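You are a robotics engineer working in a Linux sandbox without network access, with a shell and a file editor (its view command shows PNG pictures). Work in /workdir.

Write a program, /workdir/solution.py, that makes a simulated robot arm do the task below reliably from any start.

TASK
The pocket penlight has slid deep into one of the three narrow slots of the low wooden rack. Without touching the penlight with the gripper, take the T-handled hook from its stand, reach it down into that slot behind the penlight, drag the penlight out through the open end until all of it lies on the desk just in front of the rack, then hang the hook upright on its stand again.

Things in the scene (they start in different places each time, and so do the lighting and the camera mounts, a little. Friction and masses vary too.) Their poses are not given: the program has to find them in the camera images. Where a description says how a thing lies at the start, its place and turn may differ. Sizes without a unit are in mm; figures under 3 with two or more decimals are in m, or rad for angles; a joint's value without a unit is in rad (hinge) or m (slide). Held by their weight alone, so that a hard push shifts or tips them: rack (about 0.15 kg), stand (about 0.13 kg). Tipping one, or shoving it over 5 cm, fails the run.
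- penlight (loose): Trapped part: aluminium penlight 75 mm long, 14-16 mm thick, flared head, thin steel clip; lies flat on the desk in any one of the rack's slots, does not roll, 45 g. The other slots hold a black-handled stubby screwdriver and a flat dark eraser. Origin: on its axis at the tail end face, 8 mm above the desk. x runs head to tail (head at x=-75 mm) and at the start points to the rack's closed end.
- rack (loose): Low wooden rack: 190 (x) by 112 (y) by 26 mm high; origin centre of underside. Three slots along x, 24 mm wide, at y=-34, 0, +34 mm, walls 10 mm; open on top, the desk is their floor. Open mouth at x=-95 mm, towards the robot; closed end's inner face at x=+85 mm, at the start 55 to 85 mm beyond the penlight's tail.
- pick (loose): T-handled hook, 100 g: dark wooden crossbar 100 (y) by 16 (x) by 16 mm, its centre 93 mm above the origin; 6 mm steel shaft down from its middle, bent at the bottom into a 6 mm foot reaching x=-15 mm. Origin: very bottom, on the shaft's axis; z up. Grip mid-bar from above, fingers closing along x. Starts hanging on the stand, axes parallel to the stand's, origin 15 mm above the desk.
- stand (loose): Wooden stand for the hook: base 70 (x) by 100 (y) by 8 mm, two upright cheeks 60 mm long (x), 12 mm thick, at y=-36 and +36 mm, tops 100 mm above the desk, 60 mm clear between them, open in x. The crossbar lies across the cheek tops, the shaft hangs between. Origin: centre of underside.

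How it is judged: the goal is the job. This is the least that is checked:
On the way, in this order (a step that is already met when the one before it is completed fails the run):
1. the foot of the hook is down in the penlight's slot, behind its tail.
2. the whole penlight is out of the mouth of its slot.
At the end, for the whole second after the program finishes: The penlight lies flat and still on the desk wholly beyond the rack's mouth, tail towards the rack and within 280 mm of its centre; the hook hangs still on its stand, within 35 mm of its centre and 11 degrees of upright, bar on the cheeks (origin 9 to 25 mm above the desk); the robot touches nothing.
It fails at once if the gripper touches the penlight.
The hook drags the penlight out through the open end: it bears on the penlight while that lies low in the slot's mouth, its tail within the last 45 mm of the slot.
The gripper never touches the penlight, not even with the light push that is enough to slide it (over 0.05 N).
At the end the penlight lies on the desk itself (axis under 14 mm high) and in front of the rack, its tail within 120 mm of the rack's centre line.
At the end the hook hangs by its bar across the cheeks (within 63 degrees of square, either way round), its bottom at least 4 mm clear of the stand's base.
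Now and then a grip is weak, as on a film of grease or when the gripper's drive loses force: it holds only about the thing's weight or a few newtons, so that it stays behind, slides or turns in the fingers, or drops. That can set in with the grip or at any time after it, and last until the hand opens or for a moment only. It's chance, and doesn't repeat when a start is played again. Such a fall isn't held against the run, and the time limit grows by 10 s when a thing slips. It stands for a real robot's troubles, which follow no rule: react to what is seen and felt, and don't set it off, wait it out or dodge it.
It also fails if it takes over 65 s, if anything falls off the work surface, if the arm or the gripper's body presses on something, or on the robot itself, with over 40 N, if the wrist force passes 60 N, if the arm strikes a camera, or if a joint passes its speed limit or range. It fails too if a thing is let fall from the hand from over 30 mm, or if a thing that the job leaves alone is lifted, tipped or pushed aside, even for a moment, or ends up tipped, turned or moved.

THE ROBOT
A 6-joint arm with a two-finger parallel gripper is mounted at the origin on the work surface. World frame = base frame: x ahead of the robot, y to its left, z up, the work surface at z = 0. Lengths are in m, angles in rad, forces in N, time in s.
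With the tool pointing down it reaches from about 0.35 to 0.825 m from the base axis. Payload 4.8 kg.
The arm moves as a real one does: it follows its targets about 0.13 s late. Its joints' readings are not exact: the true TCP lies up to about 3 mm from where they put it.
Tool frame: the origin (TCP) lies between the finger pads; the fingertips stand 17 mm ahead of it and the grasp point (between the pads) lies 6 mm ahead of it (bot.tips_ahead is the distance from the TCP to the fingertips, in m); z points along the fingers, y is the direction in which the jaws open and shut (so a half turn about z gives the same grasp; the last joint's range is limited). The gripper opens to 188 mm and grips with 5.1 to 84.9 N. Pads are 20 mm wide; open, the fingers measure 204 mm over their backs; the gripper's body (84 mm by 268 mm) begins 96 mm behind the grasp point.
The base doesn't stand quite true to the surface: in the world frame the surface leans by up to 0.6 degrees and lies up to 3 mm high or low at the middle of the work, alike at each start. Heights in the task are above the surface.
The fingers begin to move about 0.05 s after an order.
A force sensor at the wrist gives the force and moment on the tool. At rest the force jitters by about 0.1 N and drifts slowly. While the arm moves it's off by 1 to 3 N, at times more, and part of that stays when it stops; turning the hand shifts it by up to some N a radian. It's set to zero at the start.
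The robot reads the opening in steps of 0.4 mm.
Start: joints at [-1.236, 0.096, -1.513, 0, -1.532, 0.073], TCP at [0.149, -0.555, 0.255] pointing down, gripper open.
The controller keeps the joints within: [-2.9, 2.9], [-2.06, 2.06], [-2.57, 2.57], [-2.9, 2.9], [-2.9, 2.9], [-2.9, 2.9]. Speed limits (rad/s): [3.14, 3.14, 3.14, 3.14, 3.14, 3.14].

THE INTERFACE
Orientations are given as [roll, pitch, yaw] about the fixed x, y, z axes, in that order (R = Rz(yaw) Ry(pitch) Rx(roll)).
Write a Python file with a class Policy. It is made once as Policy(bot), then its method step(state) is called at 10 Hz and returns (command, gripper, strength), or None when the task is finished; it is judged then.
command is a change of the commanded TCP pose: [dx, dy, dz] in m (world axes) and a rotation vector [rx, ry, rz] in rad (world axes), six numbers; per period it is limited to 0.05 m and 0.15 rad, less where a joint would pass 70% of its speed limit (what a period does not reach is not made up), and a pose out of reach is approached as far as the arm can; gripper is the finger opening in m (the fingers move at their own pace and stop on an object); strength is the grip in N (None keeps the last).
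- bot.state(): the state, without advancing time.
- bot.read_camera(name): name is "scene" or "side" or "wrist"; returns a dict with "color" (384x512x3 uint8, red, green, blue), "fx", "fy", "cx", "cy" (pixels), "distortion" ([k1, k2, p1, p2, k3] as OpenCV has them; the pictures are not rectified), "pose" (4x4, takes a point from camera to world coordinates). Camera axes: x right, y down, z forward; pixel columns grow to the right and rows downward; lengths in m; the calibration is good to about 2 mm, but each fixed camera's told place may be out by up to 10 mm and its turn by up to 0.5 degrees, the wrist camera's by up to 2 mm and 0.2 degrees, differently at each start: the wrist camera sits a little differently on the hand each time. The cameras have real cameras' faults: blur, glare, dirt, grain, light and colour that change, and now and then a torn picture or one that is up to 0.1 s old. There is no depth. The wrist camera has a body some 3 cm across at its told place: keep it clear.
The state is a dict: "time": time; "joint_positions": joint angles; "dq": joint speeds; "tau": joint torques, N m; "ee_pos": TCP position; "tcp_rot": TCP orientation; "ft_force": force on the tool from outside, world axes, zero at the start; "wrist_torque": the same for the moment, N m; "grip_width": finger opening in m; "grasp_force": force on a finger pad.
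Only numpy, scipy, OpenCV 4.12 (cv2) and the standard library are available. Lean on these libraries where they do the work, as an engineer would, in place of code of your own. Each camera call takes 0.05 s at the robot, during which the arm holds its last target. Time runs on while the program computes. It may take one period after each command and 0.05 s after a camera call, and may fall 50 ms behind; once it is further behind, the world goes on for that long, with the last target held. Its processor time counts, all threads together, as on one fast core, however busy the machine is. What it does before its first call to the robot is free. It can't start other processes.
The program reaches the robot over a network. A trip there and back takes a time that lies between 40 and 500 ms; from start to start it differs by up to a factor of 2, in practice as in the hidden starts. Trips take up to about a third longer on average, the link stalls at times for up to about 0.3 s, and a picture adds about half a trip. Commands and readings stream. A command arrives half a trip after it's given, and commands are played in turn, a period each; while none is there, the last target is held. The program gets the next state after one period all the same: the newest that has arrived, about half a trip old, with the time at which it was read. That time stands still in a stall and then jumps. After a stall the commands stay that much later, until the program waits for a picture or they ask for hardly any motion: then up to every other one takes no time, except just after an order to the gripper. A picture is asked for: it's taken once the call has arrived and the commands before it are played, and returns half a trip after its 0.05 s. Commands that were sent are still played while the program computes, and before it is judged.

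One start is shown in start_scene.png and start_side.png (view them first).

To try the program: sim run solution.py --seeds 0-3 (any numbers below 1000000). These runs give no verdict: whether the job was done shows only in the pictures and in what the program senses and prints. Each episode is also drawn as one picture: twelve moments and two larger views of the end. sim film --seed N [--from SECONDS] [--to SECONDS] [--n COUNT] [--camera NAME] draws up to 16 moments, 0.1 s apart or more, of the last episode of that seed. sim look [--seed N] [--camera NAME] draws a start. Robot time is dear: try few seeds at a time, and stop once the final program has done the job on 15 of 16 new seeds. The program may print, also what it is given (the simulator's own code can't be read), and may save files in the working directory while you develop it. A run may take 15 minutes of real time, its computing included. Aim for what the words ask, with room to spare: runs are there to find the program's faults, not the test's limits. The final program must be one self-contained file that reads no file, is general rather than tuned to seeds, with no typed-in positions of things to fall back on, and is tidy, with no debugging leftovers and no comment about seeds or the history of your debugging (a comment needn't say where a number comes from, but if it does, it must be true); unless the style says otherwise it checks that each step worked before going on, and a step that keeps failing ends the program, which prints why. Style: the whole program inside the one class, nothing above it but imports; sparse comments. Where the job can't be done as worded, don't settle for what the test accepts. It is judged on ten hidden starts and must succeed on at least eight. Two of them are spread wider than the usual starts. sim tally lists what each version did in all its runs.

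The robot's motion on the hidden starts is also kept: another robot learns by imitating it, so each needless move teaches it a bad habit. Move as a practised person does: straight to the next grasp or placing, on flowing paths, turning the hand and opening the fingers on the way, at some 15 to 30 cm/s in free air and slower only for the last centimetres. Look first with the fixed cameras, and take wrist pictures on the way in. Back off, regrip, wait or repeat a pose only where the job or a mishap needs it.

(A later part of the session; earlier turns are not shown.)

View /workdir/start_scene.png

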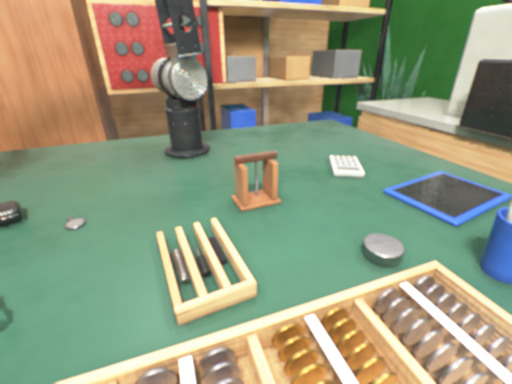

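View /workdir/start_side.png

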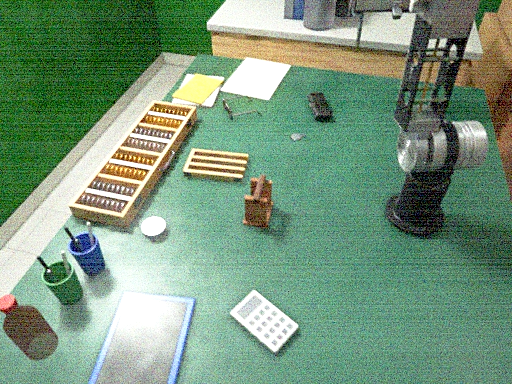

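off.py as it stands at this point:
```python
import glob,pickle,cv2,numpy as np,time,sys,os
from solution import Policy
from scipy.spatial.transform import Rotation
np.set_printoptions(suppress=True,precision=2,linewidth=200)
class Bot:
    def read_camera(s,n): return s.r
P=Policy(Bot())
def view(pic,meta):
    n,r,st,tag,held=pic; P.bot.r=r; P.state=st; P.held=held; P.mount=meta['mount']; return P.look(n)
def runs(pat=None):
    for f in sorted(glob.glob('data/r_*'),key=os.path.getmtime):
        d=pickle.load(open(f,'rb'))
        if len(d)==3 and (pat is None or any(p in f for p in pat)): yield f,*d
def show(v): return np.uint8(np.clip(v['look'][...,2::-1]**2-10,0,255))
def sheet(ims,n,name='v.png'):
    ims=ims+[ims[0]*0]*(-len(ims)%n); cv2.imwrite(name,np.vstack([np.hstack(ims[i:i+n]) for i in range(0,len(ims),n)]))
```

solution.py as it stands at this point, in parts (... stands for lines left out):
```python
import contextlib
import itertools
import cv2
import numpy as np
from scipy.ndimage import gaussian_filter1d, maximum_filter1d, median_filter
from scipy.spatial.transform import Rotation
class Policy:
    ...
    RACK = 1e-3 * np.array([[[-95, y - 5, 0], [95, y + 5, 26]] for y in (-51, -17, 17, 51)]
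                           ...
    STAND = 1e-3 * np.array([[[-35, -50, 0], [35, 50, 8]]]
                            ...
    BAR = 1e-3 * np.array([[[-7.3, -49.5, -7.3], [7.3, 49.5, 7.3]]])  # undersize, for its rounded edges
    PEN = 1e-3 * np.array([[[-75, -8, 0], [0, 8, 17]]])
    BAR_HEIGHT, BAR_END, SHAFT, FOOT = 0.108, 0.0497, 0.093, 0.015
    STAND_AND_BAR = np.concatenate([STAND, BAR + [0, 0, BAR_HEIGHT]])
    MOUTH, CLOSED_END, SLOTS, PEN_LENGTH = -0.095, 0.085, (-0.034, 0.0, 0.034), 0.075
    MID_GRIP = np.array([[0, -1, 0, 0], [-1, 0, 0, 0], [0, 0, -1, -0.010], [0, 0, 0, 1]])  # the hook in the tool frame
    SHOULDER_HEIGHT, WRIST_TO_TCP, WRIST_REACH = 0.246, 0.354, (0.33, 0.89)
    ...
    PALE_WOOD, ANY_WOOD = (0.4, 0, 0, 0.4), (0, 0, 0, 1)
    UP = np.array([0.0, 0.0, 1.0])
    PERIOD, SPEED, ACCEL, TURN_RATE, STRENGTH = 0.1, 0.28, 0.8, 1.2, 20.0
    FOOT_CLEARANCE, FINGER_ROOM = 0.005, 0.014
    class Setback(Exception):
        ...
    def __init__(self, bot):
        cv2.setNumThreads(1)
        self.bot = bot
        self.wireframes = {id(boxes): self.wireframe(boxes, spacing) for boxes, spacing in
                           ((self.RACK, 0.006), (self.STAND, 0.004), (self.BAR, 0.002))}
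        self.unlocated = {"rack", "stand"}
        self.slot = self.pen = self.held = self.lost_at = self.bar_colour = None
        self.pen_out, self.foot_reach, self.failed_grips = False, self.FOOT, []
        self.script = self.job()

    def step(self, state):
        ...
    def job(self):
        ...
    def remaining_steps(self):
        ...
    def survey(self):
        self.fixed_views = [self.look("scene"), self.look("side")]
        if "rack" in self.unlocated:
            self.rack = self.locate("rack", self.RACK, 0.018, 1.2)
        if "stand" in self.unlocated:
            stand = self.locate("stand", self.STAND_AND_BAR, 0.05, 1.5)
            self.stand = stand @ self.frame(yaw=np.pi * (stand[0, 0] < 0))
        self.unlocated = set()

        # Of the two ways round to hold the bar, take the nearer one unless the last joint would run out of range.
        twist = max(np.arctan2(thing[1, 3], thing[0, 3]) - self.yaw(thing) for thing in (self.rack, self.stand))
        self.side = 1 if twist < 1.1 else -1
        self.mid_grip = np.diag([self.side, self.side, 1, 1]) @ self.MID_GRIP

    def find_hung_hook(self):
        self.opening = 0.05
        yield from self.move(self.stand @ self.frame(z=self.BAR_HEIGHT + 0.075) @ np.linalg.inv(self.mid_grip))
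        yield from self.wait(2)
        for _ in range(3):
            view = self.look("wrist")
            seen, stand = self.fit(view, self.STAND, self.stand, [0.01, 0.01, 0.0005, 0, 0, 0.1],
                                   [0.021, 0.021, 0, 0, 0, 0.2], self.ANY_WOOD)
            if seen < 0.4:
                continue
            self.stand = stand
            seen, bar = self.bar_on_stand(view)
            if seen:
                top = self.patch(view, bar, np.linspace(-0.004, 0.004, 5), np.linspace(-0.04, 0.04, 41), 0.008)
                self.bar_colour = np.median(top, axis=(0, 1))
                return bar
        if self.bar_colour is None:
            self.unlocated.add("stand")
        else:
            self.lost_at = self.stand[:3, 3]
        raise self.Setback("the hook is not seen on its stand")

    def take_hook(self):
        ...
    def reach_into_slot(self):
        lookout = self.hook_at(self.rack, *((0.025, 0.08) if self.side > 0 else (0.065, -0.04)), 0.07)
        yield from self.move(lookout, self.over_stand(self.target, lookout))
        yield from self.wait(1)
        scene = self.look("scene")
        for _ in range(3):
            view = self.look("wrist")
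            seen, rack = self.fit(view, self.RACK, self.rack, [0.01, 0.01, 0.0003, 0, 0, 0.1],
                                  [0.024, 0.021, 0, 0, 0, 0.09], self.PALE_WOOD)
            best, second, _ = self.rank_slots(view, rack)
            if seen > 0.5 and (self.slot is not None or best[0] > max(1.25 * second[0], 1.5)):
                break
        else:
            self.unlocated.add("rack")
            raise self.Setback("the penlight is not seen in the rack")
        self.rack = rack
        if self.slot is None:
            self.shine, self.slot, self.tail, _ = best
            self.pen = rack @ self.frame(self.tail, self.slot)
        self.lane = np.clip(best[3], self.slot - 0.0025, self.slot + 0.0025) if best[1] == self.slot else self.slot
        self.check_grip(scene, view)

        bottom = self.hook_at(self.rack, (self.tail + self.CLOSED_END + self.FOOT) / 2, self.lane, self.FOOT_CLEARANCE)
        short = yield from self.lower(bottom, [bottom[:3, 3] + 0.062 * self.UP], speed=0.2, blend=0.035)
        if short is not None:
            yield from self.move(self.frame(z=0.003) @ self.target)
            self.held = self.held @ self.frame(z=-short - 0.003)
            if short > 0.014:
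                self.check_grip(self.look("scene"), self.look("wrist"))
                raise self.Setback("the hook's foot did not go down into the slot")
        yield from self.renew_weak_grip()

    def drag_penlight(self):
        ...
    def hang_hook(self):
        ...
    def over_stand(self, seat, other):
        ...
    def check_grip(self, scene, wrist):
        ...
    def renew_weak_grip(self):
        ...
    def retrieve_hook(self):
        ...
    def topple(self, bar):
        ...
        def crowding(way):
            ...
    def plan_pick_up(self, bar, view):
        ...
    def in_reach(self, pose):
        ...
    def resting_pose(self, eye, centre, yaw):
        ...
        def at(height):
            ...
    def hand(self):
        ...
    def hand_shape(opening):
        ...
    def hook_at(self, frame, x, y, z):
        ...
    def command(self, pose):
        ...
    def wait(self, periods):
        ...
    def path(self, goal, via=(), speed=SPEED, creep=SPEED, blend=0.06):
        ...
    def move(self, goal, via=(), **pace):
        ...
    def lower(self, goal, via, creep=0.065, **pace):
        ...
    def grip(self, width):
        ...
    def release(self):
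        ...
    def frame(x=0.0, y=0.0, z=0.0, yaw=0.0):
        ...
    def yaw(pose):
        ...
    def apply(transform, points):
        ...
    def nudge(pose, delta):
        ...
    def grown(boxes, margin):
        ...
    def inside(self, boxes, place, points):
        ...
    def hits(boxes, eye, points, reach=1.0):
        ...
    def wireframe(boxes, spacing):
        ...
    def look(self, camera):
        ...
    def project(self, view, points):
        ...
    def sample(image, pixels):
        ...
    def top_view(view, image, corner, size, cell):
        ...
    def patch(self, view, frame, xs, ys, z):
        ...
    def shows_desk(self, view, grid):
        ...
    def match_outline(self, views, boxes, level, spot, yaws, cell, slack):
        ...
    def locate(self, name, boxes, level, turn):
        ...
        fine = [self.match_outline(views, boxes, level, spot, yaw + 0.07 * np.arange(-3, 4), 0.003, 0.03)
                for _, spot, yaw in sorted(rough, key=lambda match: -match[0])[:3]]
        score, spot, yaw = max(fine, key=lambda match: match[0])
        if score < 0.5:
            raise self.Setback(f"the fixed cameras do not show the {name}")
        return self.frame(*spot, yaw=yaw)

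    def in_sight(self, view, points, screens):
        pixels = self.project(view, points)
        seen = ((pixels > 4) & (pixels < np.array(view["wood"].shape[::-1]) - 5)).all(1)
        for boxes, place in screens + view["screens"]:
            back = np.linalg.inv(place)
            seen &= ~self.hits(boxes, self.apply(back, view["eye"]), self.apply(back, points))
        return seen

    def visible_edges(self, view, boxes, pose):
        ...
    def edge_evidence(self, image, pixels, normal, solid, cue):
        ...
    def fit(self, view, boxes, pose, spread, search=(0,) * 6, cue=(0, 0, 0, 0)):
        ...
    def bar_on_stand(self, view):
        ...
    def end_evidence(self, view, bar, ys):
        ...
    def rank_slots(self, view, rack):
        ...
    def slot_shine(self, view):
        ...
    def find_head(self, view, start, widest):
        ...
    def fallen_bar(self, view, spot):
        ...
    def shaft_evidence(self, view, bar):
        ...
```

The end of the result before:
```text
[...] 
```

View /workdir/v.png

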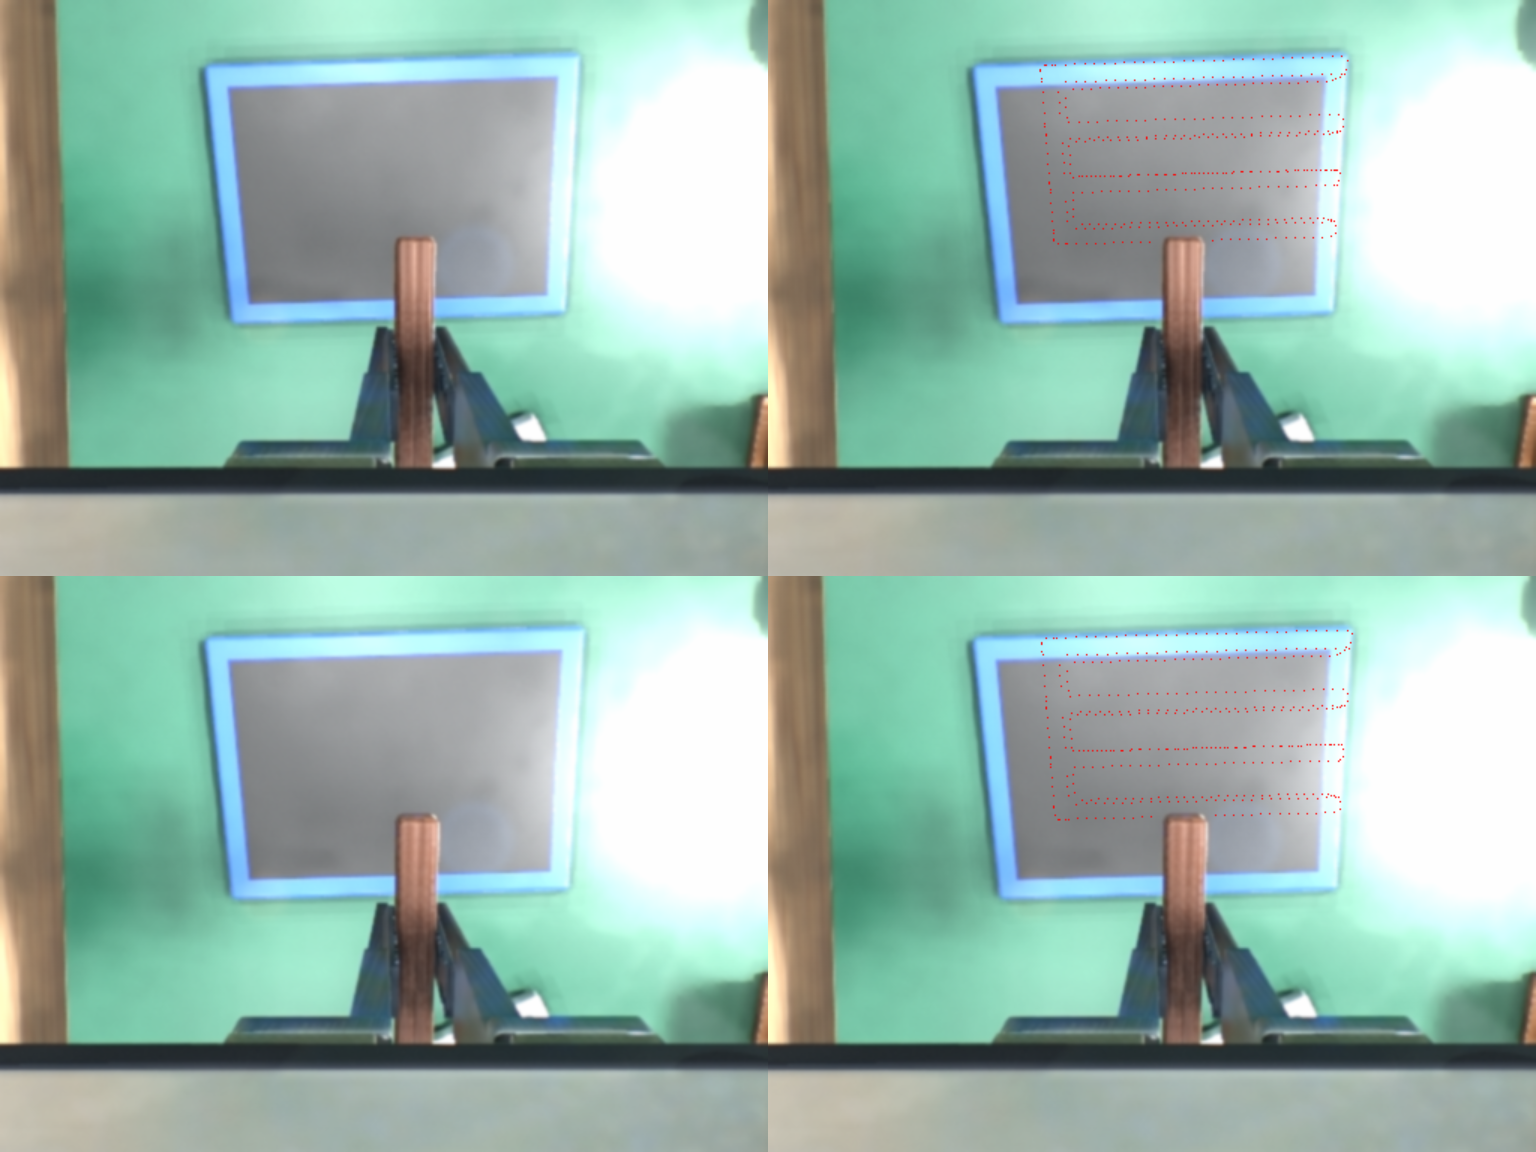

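```bash
cd /workdir && cat > t31.py <<'E'
from off import *
import itertools
def cands(self,boxes,level,turn,n=4):
    views, cell, tile, corner = self.fixed_views, 0.006, 20, np.array([0.12, -0.6, level])
    maps = [cv2.blur(self.top_view(view, view["wood"], corner, (120, 200), cell), (5, 5)) for view in views]
    wood, tiles = np.minimum(np.minimum(*maps), 0.08), []
    for row, col in itertools.product(range(0, 200, tile), range(0, 120, tile)):
        spot = corner[:2] + cell * (np.array([col, row]) + tile / 2)
        if 0.26 < np.hypot(*spot) < 0.8:
            tiles.append((np.percentile(wood[row:row + tile, col:col + tile], 93), spot))
    turns = np.arange(-turn, turn + 0.01, 0.3)
    tiles=sorted(tiles, key=lambda match: -match[0])
    rough = [self.match_outline(views, boxes, level, spot, np.arctan2(spot[1], spot[0]) + turns, cell, 0.07) for _, spot in tiles[:14]]
    rough=sorted(rough, key=lambda match: -match[0])
    fine = [self.match_outline(views, boxes, level, spot, yaw + 0.07 * np.arange(-3, 4), 0.003, 0.03) for _, spot, yaw in rough[:n]]
    return tiles,rough,fine
if __name__=='__main__':
  for f,log,pics,meta in runs(['824949885']):
    P.target=np.eye(4); P.state=log[0][0]; P.target=P.hand()
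    ps=[p for p in pics if p[3]=='survey'][:2]
    P.fixed_views=[view(p,meta) for p in ps]
    t,r,fi=cands(P,P.RACK,.018,1.2,8)
    print(t[:20]);print(r);print(fi)
    sheet([show(v) for v in P.fixed_views]+[cv2.cvtColor(np.uint8(np.clip(v['wood']*900+128,0,255)),cv2.COLOR_GRAY2BGR) for v in P.fixed_views],2)
    cv2.imwrite('v.png',cv2.resize(cv2.imread('v.png'),None,fx=1.5,fy=1.5))
E
python3 t31.py; ls data | wc -l; ls data | sed 's/_.*//' | sort | uniq -c
```

View /workdir/v.png

```text
[(np.float32(0.08), array([ 0.78, -0.06])), (np.float32(0.08), array([0.78, 0.06])), (np.float32(0.08), array([0.42, 0.18])), (np.float32(0.056624558), array([ 0.66, -0.06])), (np.float32(0.04279852), array([ 0.66, -0.18])), (np.float32(0.030265741), array([0.54, 0.18])), (np.float32(0.0033384042), array([0.54, 0.54])), (np.float32(-7.75466e-06), array([0.42, 0.3 ])), (np.float32(-0.0008739569), array([0.42, 0.42])), (np.float32(-0.0037727042), array([0.54, 0.42])), (np.float32(-0.0052240836), array([0.66, 0.42])), (np.float32(-0.008051654), array([0.3 , 0.42])), (np.float32(-0.013373716), array([0.3, 0.3])), (np.float32(-0.01607483), array([0.3 , 0.18])), (np.float32(-0.041100003), array([0.42, 0.54])), (np.float32(-0.050415885), array([0.3 , 0.54])), (np.float32(-0.0512538), array([ 0.54, -0.06])), (np.float32(-0.056613084), array([ 0.54, -0.18])), (np.float32(-0.08920426), array([0.18, 0.3 ])), (np.float32(-0.09096802), array([ 0.54, -0.42]))]
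[(0.6992843747138977, array([0.59, 0.53]), np.float64(1.685398163397449)), (0.6476705074310303, array([0.61, 0.49]), np.float64(1.7667292175235068)), (0.617567777633667, array([0.6 , 0.49]), np.float64(1.5610431688506874)), (0.6007168292999268, array([ 0.65, -0.13]), np.float64(0.20934011279925524)), (0.5910301208496094, array([ 0.66, -0.14]), np.float64(0.03374795084907495)), (0.5217459797859192, array([0.4 , 0.22]), np.float64(-0.49510821371491637)), (0.47997885942459106, array([0.38, 0.23]), np.float64(-0.5797505140171784)), (0.4285569190979004, array([0.37, 0.23]), np.float64(-0.6595804997294157)), (0.42652761936187744, array([0.37, 0.24]), np.float64(-0.41460183660255157)), (0.4025510549545288, array([0.47, 0.16]), np.float64(-0.2782494456033576)), (0.3745722770690918, array([ 0.71, -0.12]), np.float64(0.2232281087302223)), (0.3689822852611542, array([0.85, 0.12]), np.float64(1.2767718912697785)), (0.32966580986976624, array([0.36, 0.49]), np.float64(2.1505468408120754)), (0.32425668835639954, array([0.38, 0.49]), np.float64(1.3853981633974488))]
[(0.7044340372085571, array([0.6 , 0.53]), np.float64(1.685398163397449)), (0.6931958198547363, array([0.6 , 0.52]), np.float64(1.6967292175235067)), (0.690679132938385, array([0.6 , 0.52]), np.float64(1.7010431688506875)), (0.5998696088790894, array([ 0.66, -0.13]), np.float64(0.20934011279925524)), (0.5902745723724365, array([ 0.66, -0.13]), np.float64(0.24374795084907497)), (0.5034503936767578, array([0.4 , 0.22]), np.float64(-0.49510821371491637)), (0.5030351281166077, array([0.4 , 0.22]), np.float64(-0.5097505140171783)), (0.5011342763900757, array([0.39, 0.22]), np.float64(-0.5895804997294156))]
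71
     20 f
      1 p
     50 r
```

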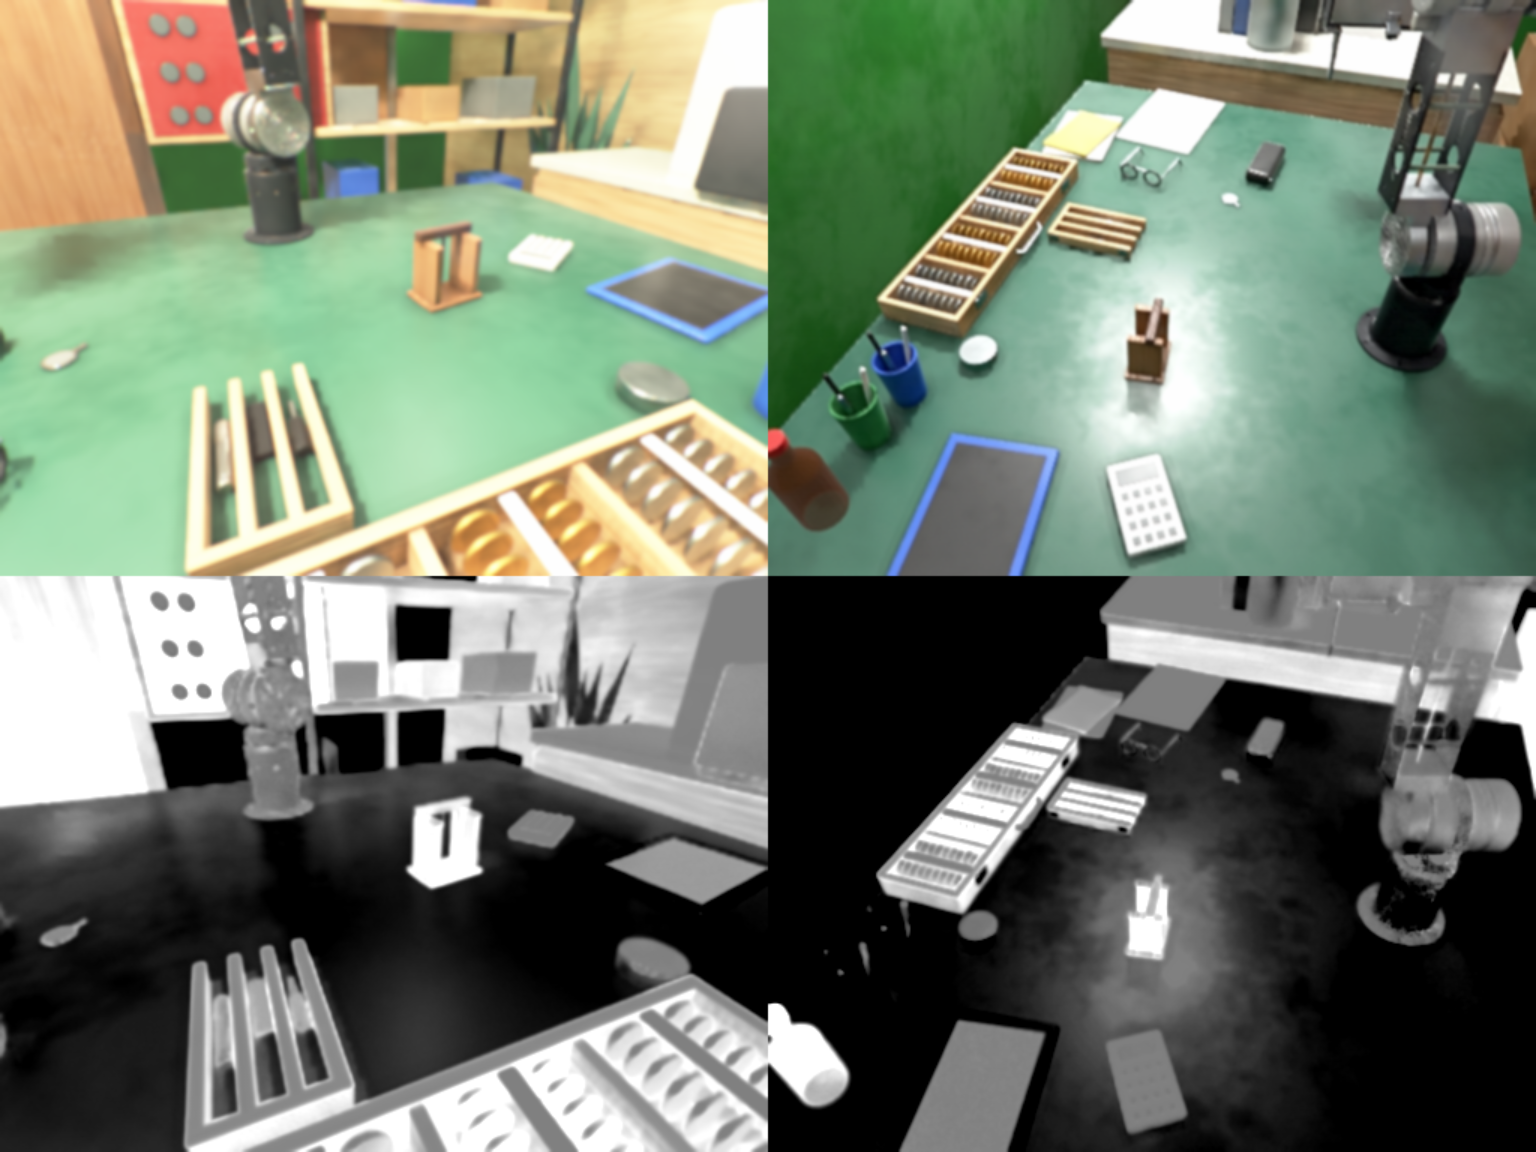

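```bash
cd /workdir && python3 - <<'E'
import glob,pickle
for pat in ('data/f_*','data/p*'):
    f=glob.glob(pat)[0]; d=pickle.load(open(f,'rb')); print(f,type(d),len(d), [type(x) for x in d][:5] if not isinstance(d,dict) else d.keys())
E
cat > t32.py <<'E'
from off import *
from t31 import cands
seen=set()
def fixed():
    for f in sorted(glob.glob('data/*'),key=os.path.getmtime):
        d=pickle.load(open(f,'rb'))
        try:
            if isinstance(d,dict): raws=[d['scene'],d['side']]
            else: raws=[next(p[1] for p in d[1] if p[0]==n) for n in('scene','side')]
        except Exception as e: print(f,'skip',e); continue
        k=tuple(np.round(np.array(raws[0]['pose'])[:3,3],4))
        if k in seen: continue
        seen.add(k); yield f,raws
st0=next(runs(['824949885']))[1][0][0]
def load(raws):
    P.state=st0; P.target=P.hand(); P.held=None; vs=[]
    for r in raws: P.bot.r=r; vs.append(P.look('scene'))
    P.fixed_views=vs
if __name__=='__main__':
  for f,raws in fixed():
    load(raws)
    for name,boxes,lv,turn,B,cue in(('rack',P.RACK,.018,1.2,P.RACK,P.PALE_WOOD),('stand',P.STAND_AND_BAR,.05,1.5,P.STAND,P.ANY_WOOD)):
        t,r,fi=cands(P,boxes,lv,turn,8)
        fi=sorted(fi,key=lambda m:-m[0]); out=[]
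        for s,sp,y in fi:
            if any(np.linalg.norm(sp-o[1])<.08 for o in out): continue
            t0=time.process_time()
            e=[P.fit(v,B,P.frame(*sp,yaw=y),[.01,.01,.0005,0,0,.1],[.015,.015,0,0,0,.06],cue)[0] for v in P.fixed_views]
            out.append((s,sp,e,time.process_time()-t0))
        print(f[5:11],name,' | '.join('%.2f %s e=%.2f,%.2f'%(s,sp,*e) for s,sp,e,_ in out[:3]),'%.3f'%out[0][3])
E
python3 t32.py > o32.txt; grep rack o32.txt; grep stand o32.txt; grep skip o32.txt
```

```text
data/f_1799214835821007.pkl <class 'list'> 2 [<class 'tuple'>, <class 'tuple'>]
data/p_17992147240.pkl <class 'list'> 8 [<class 'tuple'>, <class 'tuple'>, <class 'tuple'>, <class 'tuple'>, <class 'tuple'>]
r_1799 rack 0.80 [ 0.53 -0.01] e=0.73,0.66 | 0.72 [0.59 0.55] e=0.25,0.12 | 0.52 [0.31 0.48] e=0.31,0.35 0.111
r_1799 rack 0.81 [ 0.62 -0.01] e=0.70,0.70 | 0.63 [0.59 0.57] e=0.25,0.11 | 0.52 [0.39 0.44] e=0.38,0.24 0.099
r_1799 rack 0.87 [ 0.57 -0.16] e=0.77,0.68 | 0.70 [0.57 0.56] e=0.18,0.10 | 0.46 [0.34 0.41] e=0.29,0.13 0.090
r_1799 rack 0.90 [ 0.6  -0.03] e=0.84,0.71 | 0.58 [0.36 0.5 ] e=0.21,0.28 | 0.48 [0.53 0.28] e=0.12,0.25 0.098
r_8346 rack 0.91 [ 0.57 -0.07] e=0.78,0.70 | 0.73 [0.58 0.56] e=0.24,0.45 | 0.60 [0.3  0.44] e=0.32,0.35 0.096
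r_8380 rack 0.89 [0.54 0.01] e=0.80,0.64 | 0.73 [0.59 0.56] e=0.25,0.12 | 0.39 [0.37 0.38] e=0.28,0.27 0.086
r_8398 rack 0.91 [ 0.58 -0.02] e=0.90,0.72 | 0.67 [0.59 0.55] e=0.22,0.16 | 0.52 [0.28 0.48] e=0.27,0.15 0.100
r_8375 rack 0.90 [ 0.5  -0.01] e=0.87,0.24 | 0.62 [0.59 0.55] e=0.22,0.07 | 0.43 [0.39 0.28] e=0.42,0.15 0.096
r_3215 rack 0.79 [ 0.63 -0.03] e=0.73,0.89 | 0.59 [0.59 0.54] e=0.27,0.10 | 0.54 [0.35 0.4 ] e=0.32,0.27 0.092
r_3480 rack 0.81 [ 0.63 -0.07] e=0.63,0.78 | 0.63 [0.59 0.55] e=0.16,0.17 | 0.48 [0.38 0.47] e=0.19,0.25 0.099
r_3465 rack 0.91 [ 0.54 -0.1 ] e=0.83,0.62 | 0.68 [0.59 0.55] e=0.20,0.19 | 0.45 [0.43 0.35] e=0.29,0.25 0.096
r_3460 rack 0.77 [ 0.64 -0.1 ] e=0.88,0.73 | 0.69 [0.59 0.56] e=0.24,0.12 | 0.58 [0.37 0.46] e=0.23,0.27 0.091
r_3442 rack 0.82 [ 0.54 -0.01] e=0.85,0.73 | 0.68 [0.58 0.56] e=0.28,0.12 | 0.44 [0.44 0.24] e=0.20,0.11 0.088
r_4280 rack 0.80 [ 0.64 -0.1 ] e=0.84,0.85 | 0.64 [0.58 0.57] e=0.37,0.13 | 0.58 [0.35 0.44] e=0.44,0.24 0.089
r_4277 rack 0.92 [0.54 0.03] e=0.81,0.68 | 0.72 [0.58 0.55] e=0.25,0.12 | 0.43 [0.4  0.27] e=0.21,0.23 0.089
r_4278 rack 0.89 [ 0.62 -0.  ] e=0.75,0.96 | 0.69 [0.6  0.55] e=0.27,0.21 | 0.56 [0.34 0.46] e=0.19,0.29 0.084
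r_4277 rack 0.88 [ 0.62 -0.1 ] e=0.76,0.83 | 0.69 [0.59 0.55] e=0.25,0.18 | 0.45 [0.49 0.2 ] e=0.15,0.20 0.087
r_4711 rack 0.83 [0.54 0.03] e=0.79,0.56 | 0.53 [0.59 0.57] e=0.20,0.13 | 0.51 [0.36 0.46] e=0.31,0.15 0.099
r_4646 rack 0.83 [ 0.62 -0.22] e=0.91,0.62 | 0.68 [0.59 0.55] e=0.29,0.44 | 0.56 [0.31 0.44] e=0.21,0.38 0.101
r_6511 rack 0.88 [ 0.61 -0.02] e=0.85,0.67 | 0.73 [0.57 0.56] e=0.23,0.49 | 0.50 [0.31 0.42] e=0.27,0.34 0.095
r_6510 rack 0.78 [ 0.55 -0.04] e=0.90,0.75 | 0.68 [0.59 0.55] e=0.23,0.18 | 0.55 [0.37 0.41] e=0.32,0.30 0.086
r_6509 rack 0.90 [ 0.6  -0.05] e=0.71,0.82 | 0.72 [0.58 0.56] e=0.27,0.07 | 0.52 [0.36 0.41] e=0.25,0.23 0.085
r_6510 rack 0.85 [ 0.59 -0.11] e=0.75,0.70 | 0.67 [0.58 0.56] e=0.23,0.20 | 0.54 [0.3  0.46] e=0.26,0.24 0.093
r_6736 rack 0.92 [0.59 0.03] e=0.92,0.72 | 0.63 [0.59 0.55] e=0.20,0.20 | 0.43 [ 0.32 -0.48] e=0.33,0.23 0.107
r_7036 rack 0.67 [0.64 0.02] e=0.63,0.76 | 0.62 [0.59 0.55] e=0.22,0.22 | 0.54 [ 0.28 -0.48] e=0.45,0.33 0.085
r_7035 rack 0.89 [ 0.58 -0.04] e=0.72,0.78 | 0.65 [0.59 0.56] e=0.22,0.17 | 0.43 [0.84 0.02] e=0.40,0.56 0.091
r_7037 rack 0.86 [ 0.63 -0.09] e=0.64,0.61 | 0.53 [0.59 0.57] e=0.15,0.20 | 0.48 [0.34 0.46] e=0.39,0.15 0.100
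r_7034 rack 0.91 [ 0.49 -0.11] e=0.81,0.90 | 0.63 [0.59 0.55] e=0.17,0.20 | 0.53 [ 0.3  -0.52] e=0.35,0.12 0.069
r_1310 rack 0.90 [ 0.62 -0.11] e=0.73,0.67 | 0.63 [0.59 0.56] e=0.29,0.12 | 0.55 [0.34 0.48] e=0.26,0.34 0.090
r_3644 rack 0.83 [ 0.53 -0.05] e=0.82,0.66 | 0.62 [0.59 0.55] e=0.23,0.11 | 0.57 [ 0.34 -0.5 ] e=0.24,0.16 0.091
r_4999 rack 0.84 [ 0.64 -0.17] e=0.78,0.79 | 0.71 [0.59 0.55] e=0.24,0.12 | 0.45 [0.34 0.4 ] e=0.32,0.29 0.095
r_5245 rack 0.79 [ 0.64 -0.15] e=0.85,0.63 | 0.71 [0.58 0.55] e=0.25,0.18 | 0.51 [0.31 0.44] e=0.38,0.12 0.093
r_6533 rack 0.91 [ 0.51 -0.11] e=0.81,0.63 | 0.73 [0.58 0.56] e=0.29,0.07 | 0.44 [0.41 0.25] e=0.20,0.10 0.082
r_4048 rack 0.79 [ 0.62 -0.01] e=0.90,0.71 | 0.50 [0.39 0.44] e=0.43,0.22 | 0.44 [0.56 0.28] e=0.19,0.16 0.095
r_5727 rack 0.76 [ 0.54 -0.07] e=0.72,0.64 | 0.68 [0.58 0.56] e=0.21,0.21 | 0.54 [0.34 0.43] e=0.25,0.34 0.095
r_5727 rack 0.72 [ 0.64 -0.04] e=0.83,0.74 | 0.66 [0.58 0.57] e=0.26,0.20 | 0.50 [0.38 0.42] e=0.30,0.23 0.100
r_8249 rack 0.70 [0.6  0.53] e=0.29,0.12 | 0.60 [ 0.66 -0.13] e=0.29,0.60 | 0.50 [0.4  0.22] e=0.37,0.16 0.090
r_1799 stand 0.79 [0.47 0.17] e=0.66,0.76 | 0.63 [0.32 0.46] e=0.41,0.48 | 0.48 [ 0.59 -0.01] e=0.29,0.36 0.084
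r_1799 stand 0.89 [0.57 0.28] e=0.59,0.79 | 0.61 [0.37 0.47] e=0.26,0.27 | 0.50 [ 0.63 -0.01] e=0.33,0.31 0.065
r_1799 stand 0.91 [0.53 0.25] e=0.71,0.77 | 0.61 [0.31 0.45] e=0.25,0.38 | 0.52 [ 0.6  -0.13] e=0.25,0.32 0.075
r_1799 stand 0.89 [0.53 0.32] e=0.48,0.83 | 0.53 [0.36 0.5 ] e=0.27,0.38 | 0.39 [ 0.61 -0.  ] e=0.23,0.26 0.067
r_8346 stand 0.87 [0.49 0.31] e=0.75,0.88 | 0.58 [ 0.6  -0.06] e=0.29,0.35 | 0.55 [0.32 0.44] e=0.36,0.42 0.066
r_8380 stand 0.90 [0.37 0.32] e=0.71,0.76 | 0.52 [0.59 0.  ] e=0.24,0.34 | 0.48 [0.6  0.55] e=0.13,0.08 0.068
r_8398 stand 0.93 [0.46 0.33] e=0.64,0.85 | 0.51 [ 0.61 -0.  ] e=0.24,0.33 | 0.48 [0.31 0.48] e=0.25,0.30 0.068
r_8375 stand 0.82 [0.44 0.26] e=0.77,0.61 | 0.51 [ 0.56 -0.02] e=0.35,0.20 | 0.44 [ 0.36 -0.43] e=0.53,0.34 0.071
r_3215 stand 0.89 [0.54 0.25] e=0.53,0.80 | 0.45 [0.59 0.55] e=0.05,0.08 | 0.43 [ 0.35 -0.45] e=0.22,0.56 0.069
r_3480 stand 0.76 [0.56 0.13] e=0.60,0.60 | 0.46 [0.59 0.57] e=0.06,0.05 | 0.42 [ 0.64 -0.06] e=0.24,0.35 0.067
r_3465 stand 0.82 [0.47 0.34] e=0.73,0.89 | 0.59 [ 0.59 -0.09] e=0.30,0.29 | 0.45 [0.59 0.56] e=0.13,0.04 0.075
r_3460 stand 0.94 [0.42 0.17] e=0.44,0.83 | 0.62 [0.38 0.44] e=0.24,0.49 | 0.43 [0.59 0.57] e=0.14,0.05 0.068
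r_3442 stand 0.87 [0.47 0.24] e=0.56,0.82 | 0.51 [0.33 0.5 ] e=0.24,0.20 | 0.46 [ 0.6  -0.01] e=0.22,0.30 0.063
r_4280 stand 0.83 [0.58 0.26] e=0.78,0.74 | 0.56 [0.35 0.43] e=0.34,0.32 | 0.42 [ 0.62 -0.09] e=0.28,0.32 0.068
r_4277 stand 0.90 [0.41 0.31] e=0.65,0.79 | 0.52 [0.58 0.04] e=0.31,0.31 | 0.46 [0.59 0.56] e=0.15,0.06 0.073
r_4278 stand 0.93 [0.54 0.29] e=0.66,0.76 | 0.58 [0.36 0.45] e=0.30,0.55 | 0.51 [0.63 0.02] e=0.22,0.34 0.062
r_4277 stand 0.91 [0.52 0.19] e=0.60,0.75 | 0.45 [0.35 0.46] e=0.32,0.56 | 0.42 [ 0.36 -0.42] e=0.40,0.27 0.063
r_4711 stand 0.91 [0.59 0.27] e=0.48,0.82 | 0.64 [0.34 0.5 ] e=0.36,0.30 | 0.48 [0.6  0.02] e=0.30,0.29 0.072
r_4646 stand 0.91 [0.5 0.3] e=0.47,0.85 | 0.57 [0.32 0.46] e=0.21,0.48 | 0.42 [ 0.61 -0.2 ] e=0.20,0.41 0.066
r_6511 stand 0.93 [0.48 0.26] e=0.69,0.87 | 0.58 [0.28 0.45] e=0.23,0.41 | 0.46 [0.58 0.53] e=0.15,0.40 0.075
r_6510 stand 0.74 [0.46 0.11] e=0.68,0.82 | 0.64 [0.33 0.43] e=0.35,0.57 | 0.46 [0.59 0.52] e=0.17,0.15 0.059
r_6509 stand 0.92 [0.55 0.27] e=0.68,0.83 | 0.55 [ 0.63 -0.04] e=0.30,0.34 | 0.55 [0.37 0.42] e=0.19,0.42 0.073
r_6510 stand 0.94 [0.48 0.34] e=0.54,0.84 | 0.53 [ 0.61 -0.09] e=0.31,0.29 | 0.52 [0.31 0.46] e=0.26,0.57 0.049
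r_6736 stand 0.93 [0.41 0.35] e=0.63,0.70 | 0.48 [0.61 0.05] e=0.27,0.34 | 0.45 [0.66 0.41] e=0.14,0.18 0.054
r_7036 stand 0.81 [0.47 0.21] e=0.64,0.88 | 0.52 [0.32 0.47] e=0.33,0.47 | 0.44 [0.58 0.57] e=0.11,0.08 0.057
r_7035 stand 0.90 [0.47 0.37] e=0.73,0.84 | 0.56 [0.34 0.5 ] e=0.21,0.65 | 0.50 [ 0.61 -0.04] e=0.31,0.31 0.070
r_7037 stand 0.91 [0.59 0.26] e=0.58,0.77 | 0.64 [0.3  0.46] e=0.28,0.23 | 0.45 [0.59 0.56] e=0.12,0.07 0.071
r_7034 stand 0.94 [0.34 0.28] e=0.57,0.84 | 0.54 [ 0.54 -0.1 ] e=0.30,0.33 | 0.45 [0.58 0.56] e=0.07,0.06 0.065
r_1310 stand 0.90 [0.53 0.31] e=0.46,0.81 | 0.57 [0.34 0.48] e=0.18,0.36 | 0.48 [ 0.64 -0.1 ] e=0.23,0.27 0.070
r_3644 stand 0.90 [0.4  0.32] e=0.60,0.78 | 0.48 [ 0.59 -0.05] e=0.27,0.27 | 0.44 [0.59 0.57] e=0.08,0.07 0.072
r_4999 stand 0.93 [0.55 0.22] e=0.66,0.77 | 0.55 [0.36 0.42] e=0.22,0.45 | 0.46 [0.6  0.55] e=0.17,0.09 0.069
r_5245 stand 0.94 [0.49 0.26] e=0.57,0.84 | 0.50 [0.29 0.49] e=0.33,0.26 | 0.47 [0.59 0.53] e=0.23,0.13 0.057
r_6533 stand 0.93 [0.46 0.24] e=0.53,0.79 | 0.55 [ 0.56 -0.1 ] e=0.29,0.32 | 0.48 [0.3  0.49] e=0.34,0.42 0.067
r_4048 stand 0.89 [0.59 0.29] e=0.50,0.80 | 0.59 [0.34 0.45] e=0.33,0.40 | 0.42 [0.57 0.63] e=0.04,0.03 0.064
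r_5727 stand 0.82 [0.43 0.13] e=0.64,0.88 | 0.62 [0.37 0.44] e=0.35,0.57 | 0.43 [0.59 0.56] e=0.09,0.09 0.072
r_5727 stand 0.94 [0.6  0.26] e=0.55,0.82 | 0.64 [0.34 0.44] e=0.39,0.49 | 0.47 [0.59 0.56] e=0.18,0.09 0.067
r_8249 stand 0.88 [0.45 0.19] e=0.58,0.71 | 0.52 [0.36 0.47] e=0.33,0.50 | 0.50 [0.61 0.53] e=0.17,0.08 0.063
data/p_17992147240.pkl skip 0
data/f_1799214823663102.pkl skip 0
data/f_1799214823887532.pkl skip 0
data/f_1799214823942684.pkl skip 0
data/f_1799214825808340.pkl skip 0
data/f_1799214829500543.pkl skip 0
data/f_1799214829894270.pkl skip 0
data/f_1799214830151938.pkl skip 0
data/f_1799214832633400.pkl skip 0
data/f_1799214835699937.pkl skip 0
data/f_1799214835749153.pkl skip 0
data/f_1799214835821007.pkl skip 0
data/f_1799214838872715.pkl skip 0
data/f_1799214841681555.pkl skip 0
data/f_1799214841723339.pkl skip 0
data/f_1799214841769123.pkl skip 0
data/f_1799214845443285.pkl skip 0
data/f_1799214847709091.pkl skip 0
data/f_1799214847840421.pkl skip 0
data/f_1799214848083686.pkl skip 0
data/f_1799214851287903.pkl skip 0
```

```bash
cd /workdir && python3 - <<'E'
import re
s=open('solution.py').read()
old=s[s.index('        rough = [self.match_outline('):s.index('    def in_sight(')]
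new='''        rough = [self.match_outline(views, boxes, level, spot, np.arctan2(spot[1], spot[0]) + turns, cell, 0.07)
                 for _, spot in sorted(tiles, key=lambda match: -match[0])[:14]]

        def rating(match):
            return match[0] - 0.3 * sum(np.linalg.norm(match[1] - place) < 0.1 for place in self.misses[name])

        def rating_with_edges(match):
            edged, cue = (self.RACK, self.PALE_WOOD) if name == "rack" else (self.STAND, self.ANY_WOOD)
            return rating(match) + np.mean([self.fit(view, edged, self.frame(*match[1], yaw=match[2]),
                                                     [0.01, 0.01, 0.0005, 0, 0, 0.1], [0.021, 0.021, 0, 0, 0, 0.06], cue)[0]
                                            for view in views])

        # Other things on the desk can have much the same outline, so close rivals are told apart by their edges.
        rough.sort(key=rating, reverse=True)
        rivals = []
        for match in rough:
            if rating(match) > rating(rough[0]) - 0.25 and all(np.linalg.norm(match[1] - rival[1]) > 0.08 for rival in rivals):
                rivals.append(self.match_outline(views, boxes, level, match[1], match[2] + 0.07 * np.arange(-3, 4), 0.003, 0.03))
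        score, spot, yaw = max(rivals[:4], key=rating_with_edges) if len(rivals) > 1 else rivals[0]
        if score < 0.45:
            raise self.Setback(f"the fixed cameras do not show the {name}")
        return self.frame(*spot, yaw=yaw)

'''
s=s.replace(old,new)
s=s.replace('''        self.unlocated = {"rack", "stand"}
''','''        self.unlocated, self.misses = {"rack", "stand"}, {"rack": [], "stand": []}
''')
s=s.replace('''            self.unlocated.add("stand")
''','''            self.unlocated.add("stand")
            self.misses["stand"] += [] if stand_seen else [self.stand[:2, 3]]
''')
s=s.replace('''        yield from self.wait(2)
        for _ in range(3):
            view = self.look("wrist")
            seen, stand''','''        yield from self.wait(2)
        stand_seen = False
        for _ in range(3):
            view = self.look("wrist")
            seen, stand''')
s=s.replace('''            self.stand = stand
            seen, bar''','''            self.stand, stand_seen = stand, True
            seen, bar''')
s=s.replace('''            self.unlocated.add("rack")
''','''            self.unlocated.add("rack")
            self.misses["rack"] += [] if seen > 0.35 else [self.rack[:2, 3]]
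''')
open('solution.py','w').write(s)
E
cat > t33.py <<'E'
from off import *
import t32, v_15of16
O=v_15of16.Policy(P.bot)
def allfixed():
    yield from t32.fixed()
    for f in sorted(glob.glob('data/f_*')):
        d=pickle.load(open(f,'rb')); yield f,[next(x for x in t if isinstance(x,dict) and 'color' in x) for t in d]
if __name__=='__main__':
  for f,raws in allfixed():
    t32.load(raws); O.fixed_views=P.fixed_views; out=''
    for a in(('rack',P.RACK,.018,1.2),('stand',P.STAND_AND_BAR,.05,1.5)):
        t0=time.process_time(); n=P.locate(*a); t1=time.process_time(); o=O.locate(*a); t2=time.process_time()
        out+=' %s %s d=%.0fmm %.2frad t=%.2f/%.2f'%(a[0],n[:2,3],1000*np.linalg.norm((n-o)[:2,3]),P.yaw(np.linalg.inv(o)@n),t1-t0,t2-t1)
    print(f[-10:-4],out)
E
python3 t33.py | grep -v skip
```

```text
794150  rack [ 0.53 -0.01] d=0mm -0.00rad t=0.48/0.24 stand [0.47 0.17] d=0mm -0.00rad t=0.67/0.27
752526  rack [ 0.61 -0.01] d=0mm -0.03rad t=0.66/0.20 stand [0.57 0.28] d=0mm -0.00rad t=0.20/0.25
730613  rack [ 0.57 -0.16] d=0mm -0.00rad t=0.50/0.23 stand [0.53 0.25] d=3mm -0.04rad t=0.24/0.27
590690  rack [ 0.6  -0.03] d=0mm 0.00rad t=0.20/0.23 stand [0.53 0.32] d=0mm 0.00rad t=0.20/0.25
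682655  rack [ 0.57 -0.07] d=0mm 0.00rad t=0.58/0.22 stand [0.49 0.31] d=0mm -0.04rad t=0.44/0.25
046055  rack [0.54 0.01] d=0mm -0.01rad t=0.43/0.22 stand [0.37 0.32] d=0mm -0.01rad t=0.25/0.27
858954  rack [ 0.58 -0.02] d=0mm 0.05rad t=0.51/0.24 stand [0.46 0.33] d=0mm 0.02rad t=0.25/0.29
540789  rack [ 0.5  -0.01] d=0mm -0.01rad t=0.18/0.24 stand [0.44 0.26] d=0mm -0.00rad t=0.24/0.28
598567  rack [ 0.63 -0.03] d=3mm 0.02rad t=0.61/0.24 stand [0.54 0.25] d=0mm -0.00rad t=0.24/0.28
047680  rack [ 0.63 -0.07] d=0mm 0.00rad t=0.65/0.20 stand [0.56 0.13] d=3mm -0.02rad t=0.42/0.26
555774  rack [ 0.54 -0.1 ] d=0mm 0.00rad t=0.37/0.20 stand [0.47 0.34] d=0mm -0.00rad t=0.42/0.26
044966  rack [ 0.64 -0.1 ] d=0mm 0.00rad t=0.72/0.21 stand [0.42 0.17] d=0mm -0.00rad t=0.16/0.20
262993  rack [ 0.54 -0.01] d=3mm -0.06rad t=0.43/0.19 stand [0.47 0.24] d=3mm -0.01rad t=0.20/0.22
064192  rack [ 0.64 -0.1 ] d=0mm 0.02rad t=0.55/0.20 stand [0.58 0.26] d=0mm -0.00rad t=0.20/0.22
792564  rack [0.54 0.03] d=0mm 0.00rad t=0.41/0.19 stand [0.41 0.31] d=0mm -0.00rad t=0.19/0.22
884098  rack [ 0.62 -0.  ] d=0mm 0.00rad t=0.41/0.19 stand [0.54 0.29] d=0mm 0.00rad t=0.20/0.22
710226  rack [ 0.62 -0.1 ] d=0mm 0.03rad t=0.44/0.22 stand [0.52 0.19] d=0mm -0.00rad t=0.22/0.25
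172722  rack [0.54 0.03] d=0mm 0.00rad t=0.19/0.22 stand [0.59 0.27] d=0mm 0.00rad t=0.41/0.29
669705  rack [ 0.62 -0.22] d=0mm 0.00rad t=0.58/0.24 stand [0.5 0.3] d=0mm -0.00rad t=0.24/0.27
144697  rack [ 0.61 -0.02] d=3mm 0.05rad t=0.43/0.21 stand [0.48 0.26] d=0mm -0.00rad t=0.24/0.26
061374  rack [ 0.55 -0.04] d=0mm 0.00rad t=0.69/0.22 stand [0.46 0.11] d=0mm -0.00rad t=0.54/0.26
927215  rack [ 0.6  -0.05] d=0mm -0.02rad t=0.59/0.24 stand [0.55 0.27] d=0mm -0.00rad t=0.22/0.27
013200  rack [ 0.59 -0.11] d=0mm -0.00rad t=0.48/0.20 stand [0.48 0.34] d=0mm 0.02rad t=0.23/0.26
661572  rack [0.59 0.03] d=0mm -0.02rad t=0.52/0.24 stand [0.41 0.35] d=0mm 0.00rad t=0.24/0.25
655499  rack [0.64 0.02] d=0mm -0.00rad t=0.80/0.23 stand [0.47 0.21] d=0mm 0.01rad t=0.23/0.26
508040  rack [ 0.58 -0.04] d=0mm 0.00rad t=0.48/0.23 stand [0.47 0.37] d=0mm -0.02rad t=0.23/0.27
765282  rack [ 0.63 -0.09] d=0mm 0.02rad t=0.45/0.23 stand [0.59 0.26] d=0mm 0.00rad t=0.44/0.27
455173  rack [ 0.5  -0.11] d=0mm 0.00rad t=0.20/0.23 stand [0.34 0.28] d=0mm 0.00rad t=0.23/0.27
101724  rack [ 0.62 -0.11] d=0mm 0.05rad t=0.49/0.23 stand [0.53 0.31] d=0mm 0.00rad t=0.24/0.27
443603  rack [ 0.53 -0.05] d=0mm -0.00rad t=0.48/0.24 stand [0.4  0.32] d=0mm 0.00rad t=0.24/0.27
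998663  rack [ 0.64 -0.17] d=0mm 0.00rad t=0.48/0.23 stand [0.55 0.22] d=0mm -0.00rad t=0.23/0.28
459051  rack [ 0.64 -0.15] d=0mm 0.00rad t=0.60/0.23 stand [0.49 0.26] d=0mm 0.04rad t=0.23/0.26
339818  rack [ 0.51 -0.11] d=0mm -0.00rad t=0.48/0.21 stand [0.46 0.24] d=0mm -0.00rad t=0.20/0.23
891194  rack [ 0.62 -0.01] d=0mm -0.00rad t=0.54/0.19 stand [0.59 0.29] d=0mm -0.00rad t=0.20/0.21
768129  rack [ 0.54 -0.07] d=0mm 0.00rad t=0.53/0.18 stand [0.43 0.13] d=0mm 0.00rad t=0.36/0.21
789507  rack [ 0.64 -0.04] d=6mm -0.05rad t=0.69/0.23 stand [0.6  0.26] d=0mm -0.04rad t=0.24/0.28
949885  rack [ 0.66 -0.13] d=659mm -1.48rad t=0.65/0.23 stand [0.45 0.19] d=0mm 0.00rad t=0.23/0.27
663102  rack [ 0.61 -0.01] d=0mm -0.03rad t=0.57/0.22 stand [0.57 0.28] d=0mm -0.00rad t=0.23/0.22
887532  rack [ 0.6  -0.03] d=0mm 0.00rad t=0.17/0.19 stand [0.53 0.32] d=0mm 0.00rad t=0.20/0.22
942684  rack [ 0.53 -0.01] d=0mm -0.00rad t=0.42/0.20 stand [0.47 0.17] d=0mm -0.00rad t=0.57/0.23
808340  rack [ 0.57 -0.07] d=0mm 0.00rad t=0.53/0.20 stand [0.49 0.31] d=0mm 0.00rad t=0.39/0.23
500543  rack [ 0.5  -0.01] d=0mm -0.01rad t=0.42/0.20 stand [0.44 0.26] d=0mm -0.00rad t=0.19/0.22
894270  rack [0.54 0.01] d=0mm -0.01rad t=0.39/0.19 stand [0.37 0.32] d=0mm 0.00rad t=0.20/0.22
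151938  rack [ 0.58 -0.02] d=0mm 0.05rad t=0.41/0.22 stand [0.46 0.33] d=0mm 0.02rad t=0.22/0.25
633400  rack [ 0.63 -0.03] d=0mm 0.02rad t=0.61/0.22 stand [0.54 0.25] d=0mm 0.03rad t=0.23/0.26
699937  rack [ 0.64 -0.1 ] d=0mm 0.00rad t=0.76/0.22 stand [0.42 0.17] d=0mm -0.00rad t=0.22/0.24
749153  rack [ 0.54 -0.01] d=3mm -0.06rad t=0.46/0.22 stand [0.47 0.24] d=3mm -0.01rad t=0.21/0.22
821007  rack [ 0.54 -0.1 ] d=0mm 0.00rad t=0.47/0.22 stand [0.47 0.34] d=0mm -0.00rad t=0.45/0.25
872715  rack [ 0.63 -0.07] d=0mm 0.00rad t=0.63/0.22 stand [0.56 0.13] d=3mm -0.02rad t=0.43/0.26
681555  rack [0.54 0.03] d=0mm 0.00rad t=0.42/0.22 stand [0.41 0.31] d=0mm -0.00rad t=0.22/0.24
723339  rack [ 0.64 -0.1 ] d=0mm 0.02rad t=0.64/0.20 stand [0.58 0.26] d=0mm -0.00rad t=0.21/0.28
769123  rack [ 0.62 -0.1 ] d=0mm 0.03rad t=0.49/0.24 stand [0.52 0.19] d=0mm -0.00rad t=0.23/0.27
443285  rack [ 0.62 -0.  ] d=0mm 0.00rad t=0.47/0.23 stand [0.54 0.29] d=0mm 0.00rad t=0.23/0.22
709091  rack [0.54 0.03] d=0mm 0.00rad t=0.17/0.19 stand [0.59 0.27] d=0mm 0.00rad t=0.40/0.23
840421  rack [ 0.6  -0.05] d=3mm 0.05rad t=0.55/0.19 stand [0.55 0.27] d=0mm -0.00rad t=0.19/0.22
083686  rack [ 0.62 -0.22] d=0mm 0.00rad t=0.55/0.19 stand [0.5 0.3] d=0mm -0.00rad t=0.19/0.22
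287903  rack [ 0.55 -0.04] d=0mm 0.00rad t=0.60/0.20 stand [0.46 0.11] d=0mm -0.00rad t=0.47/0.23
```

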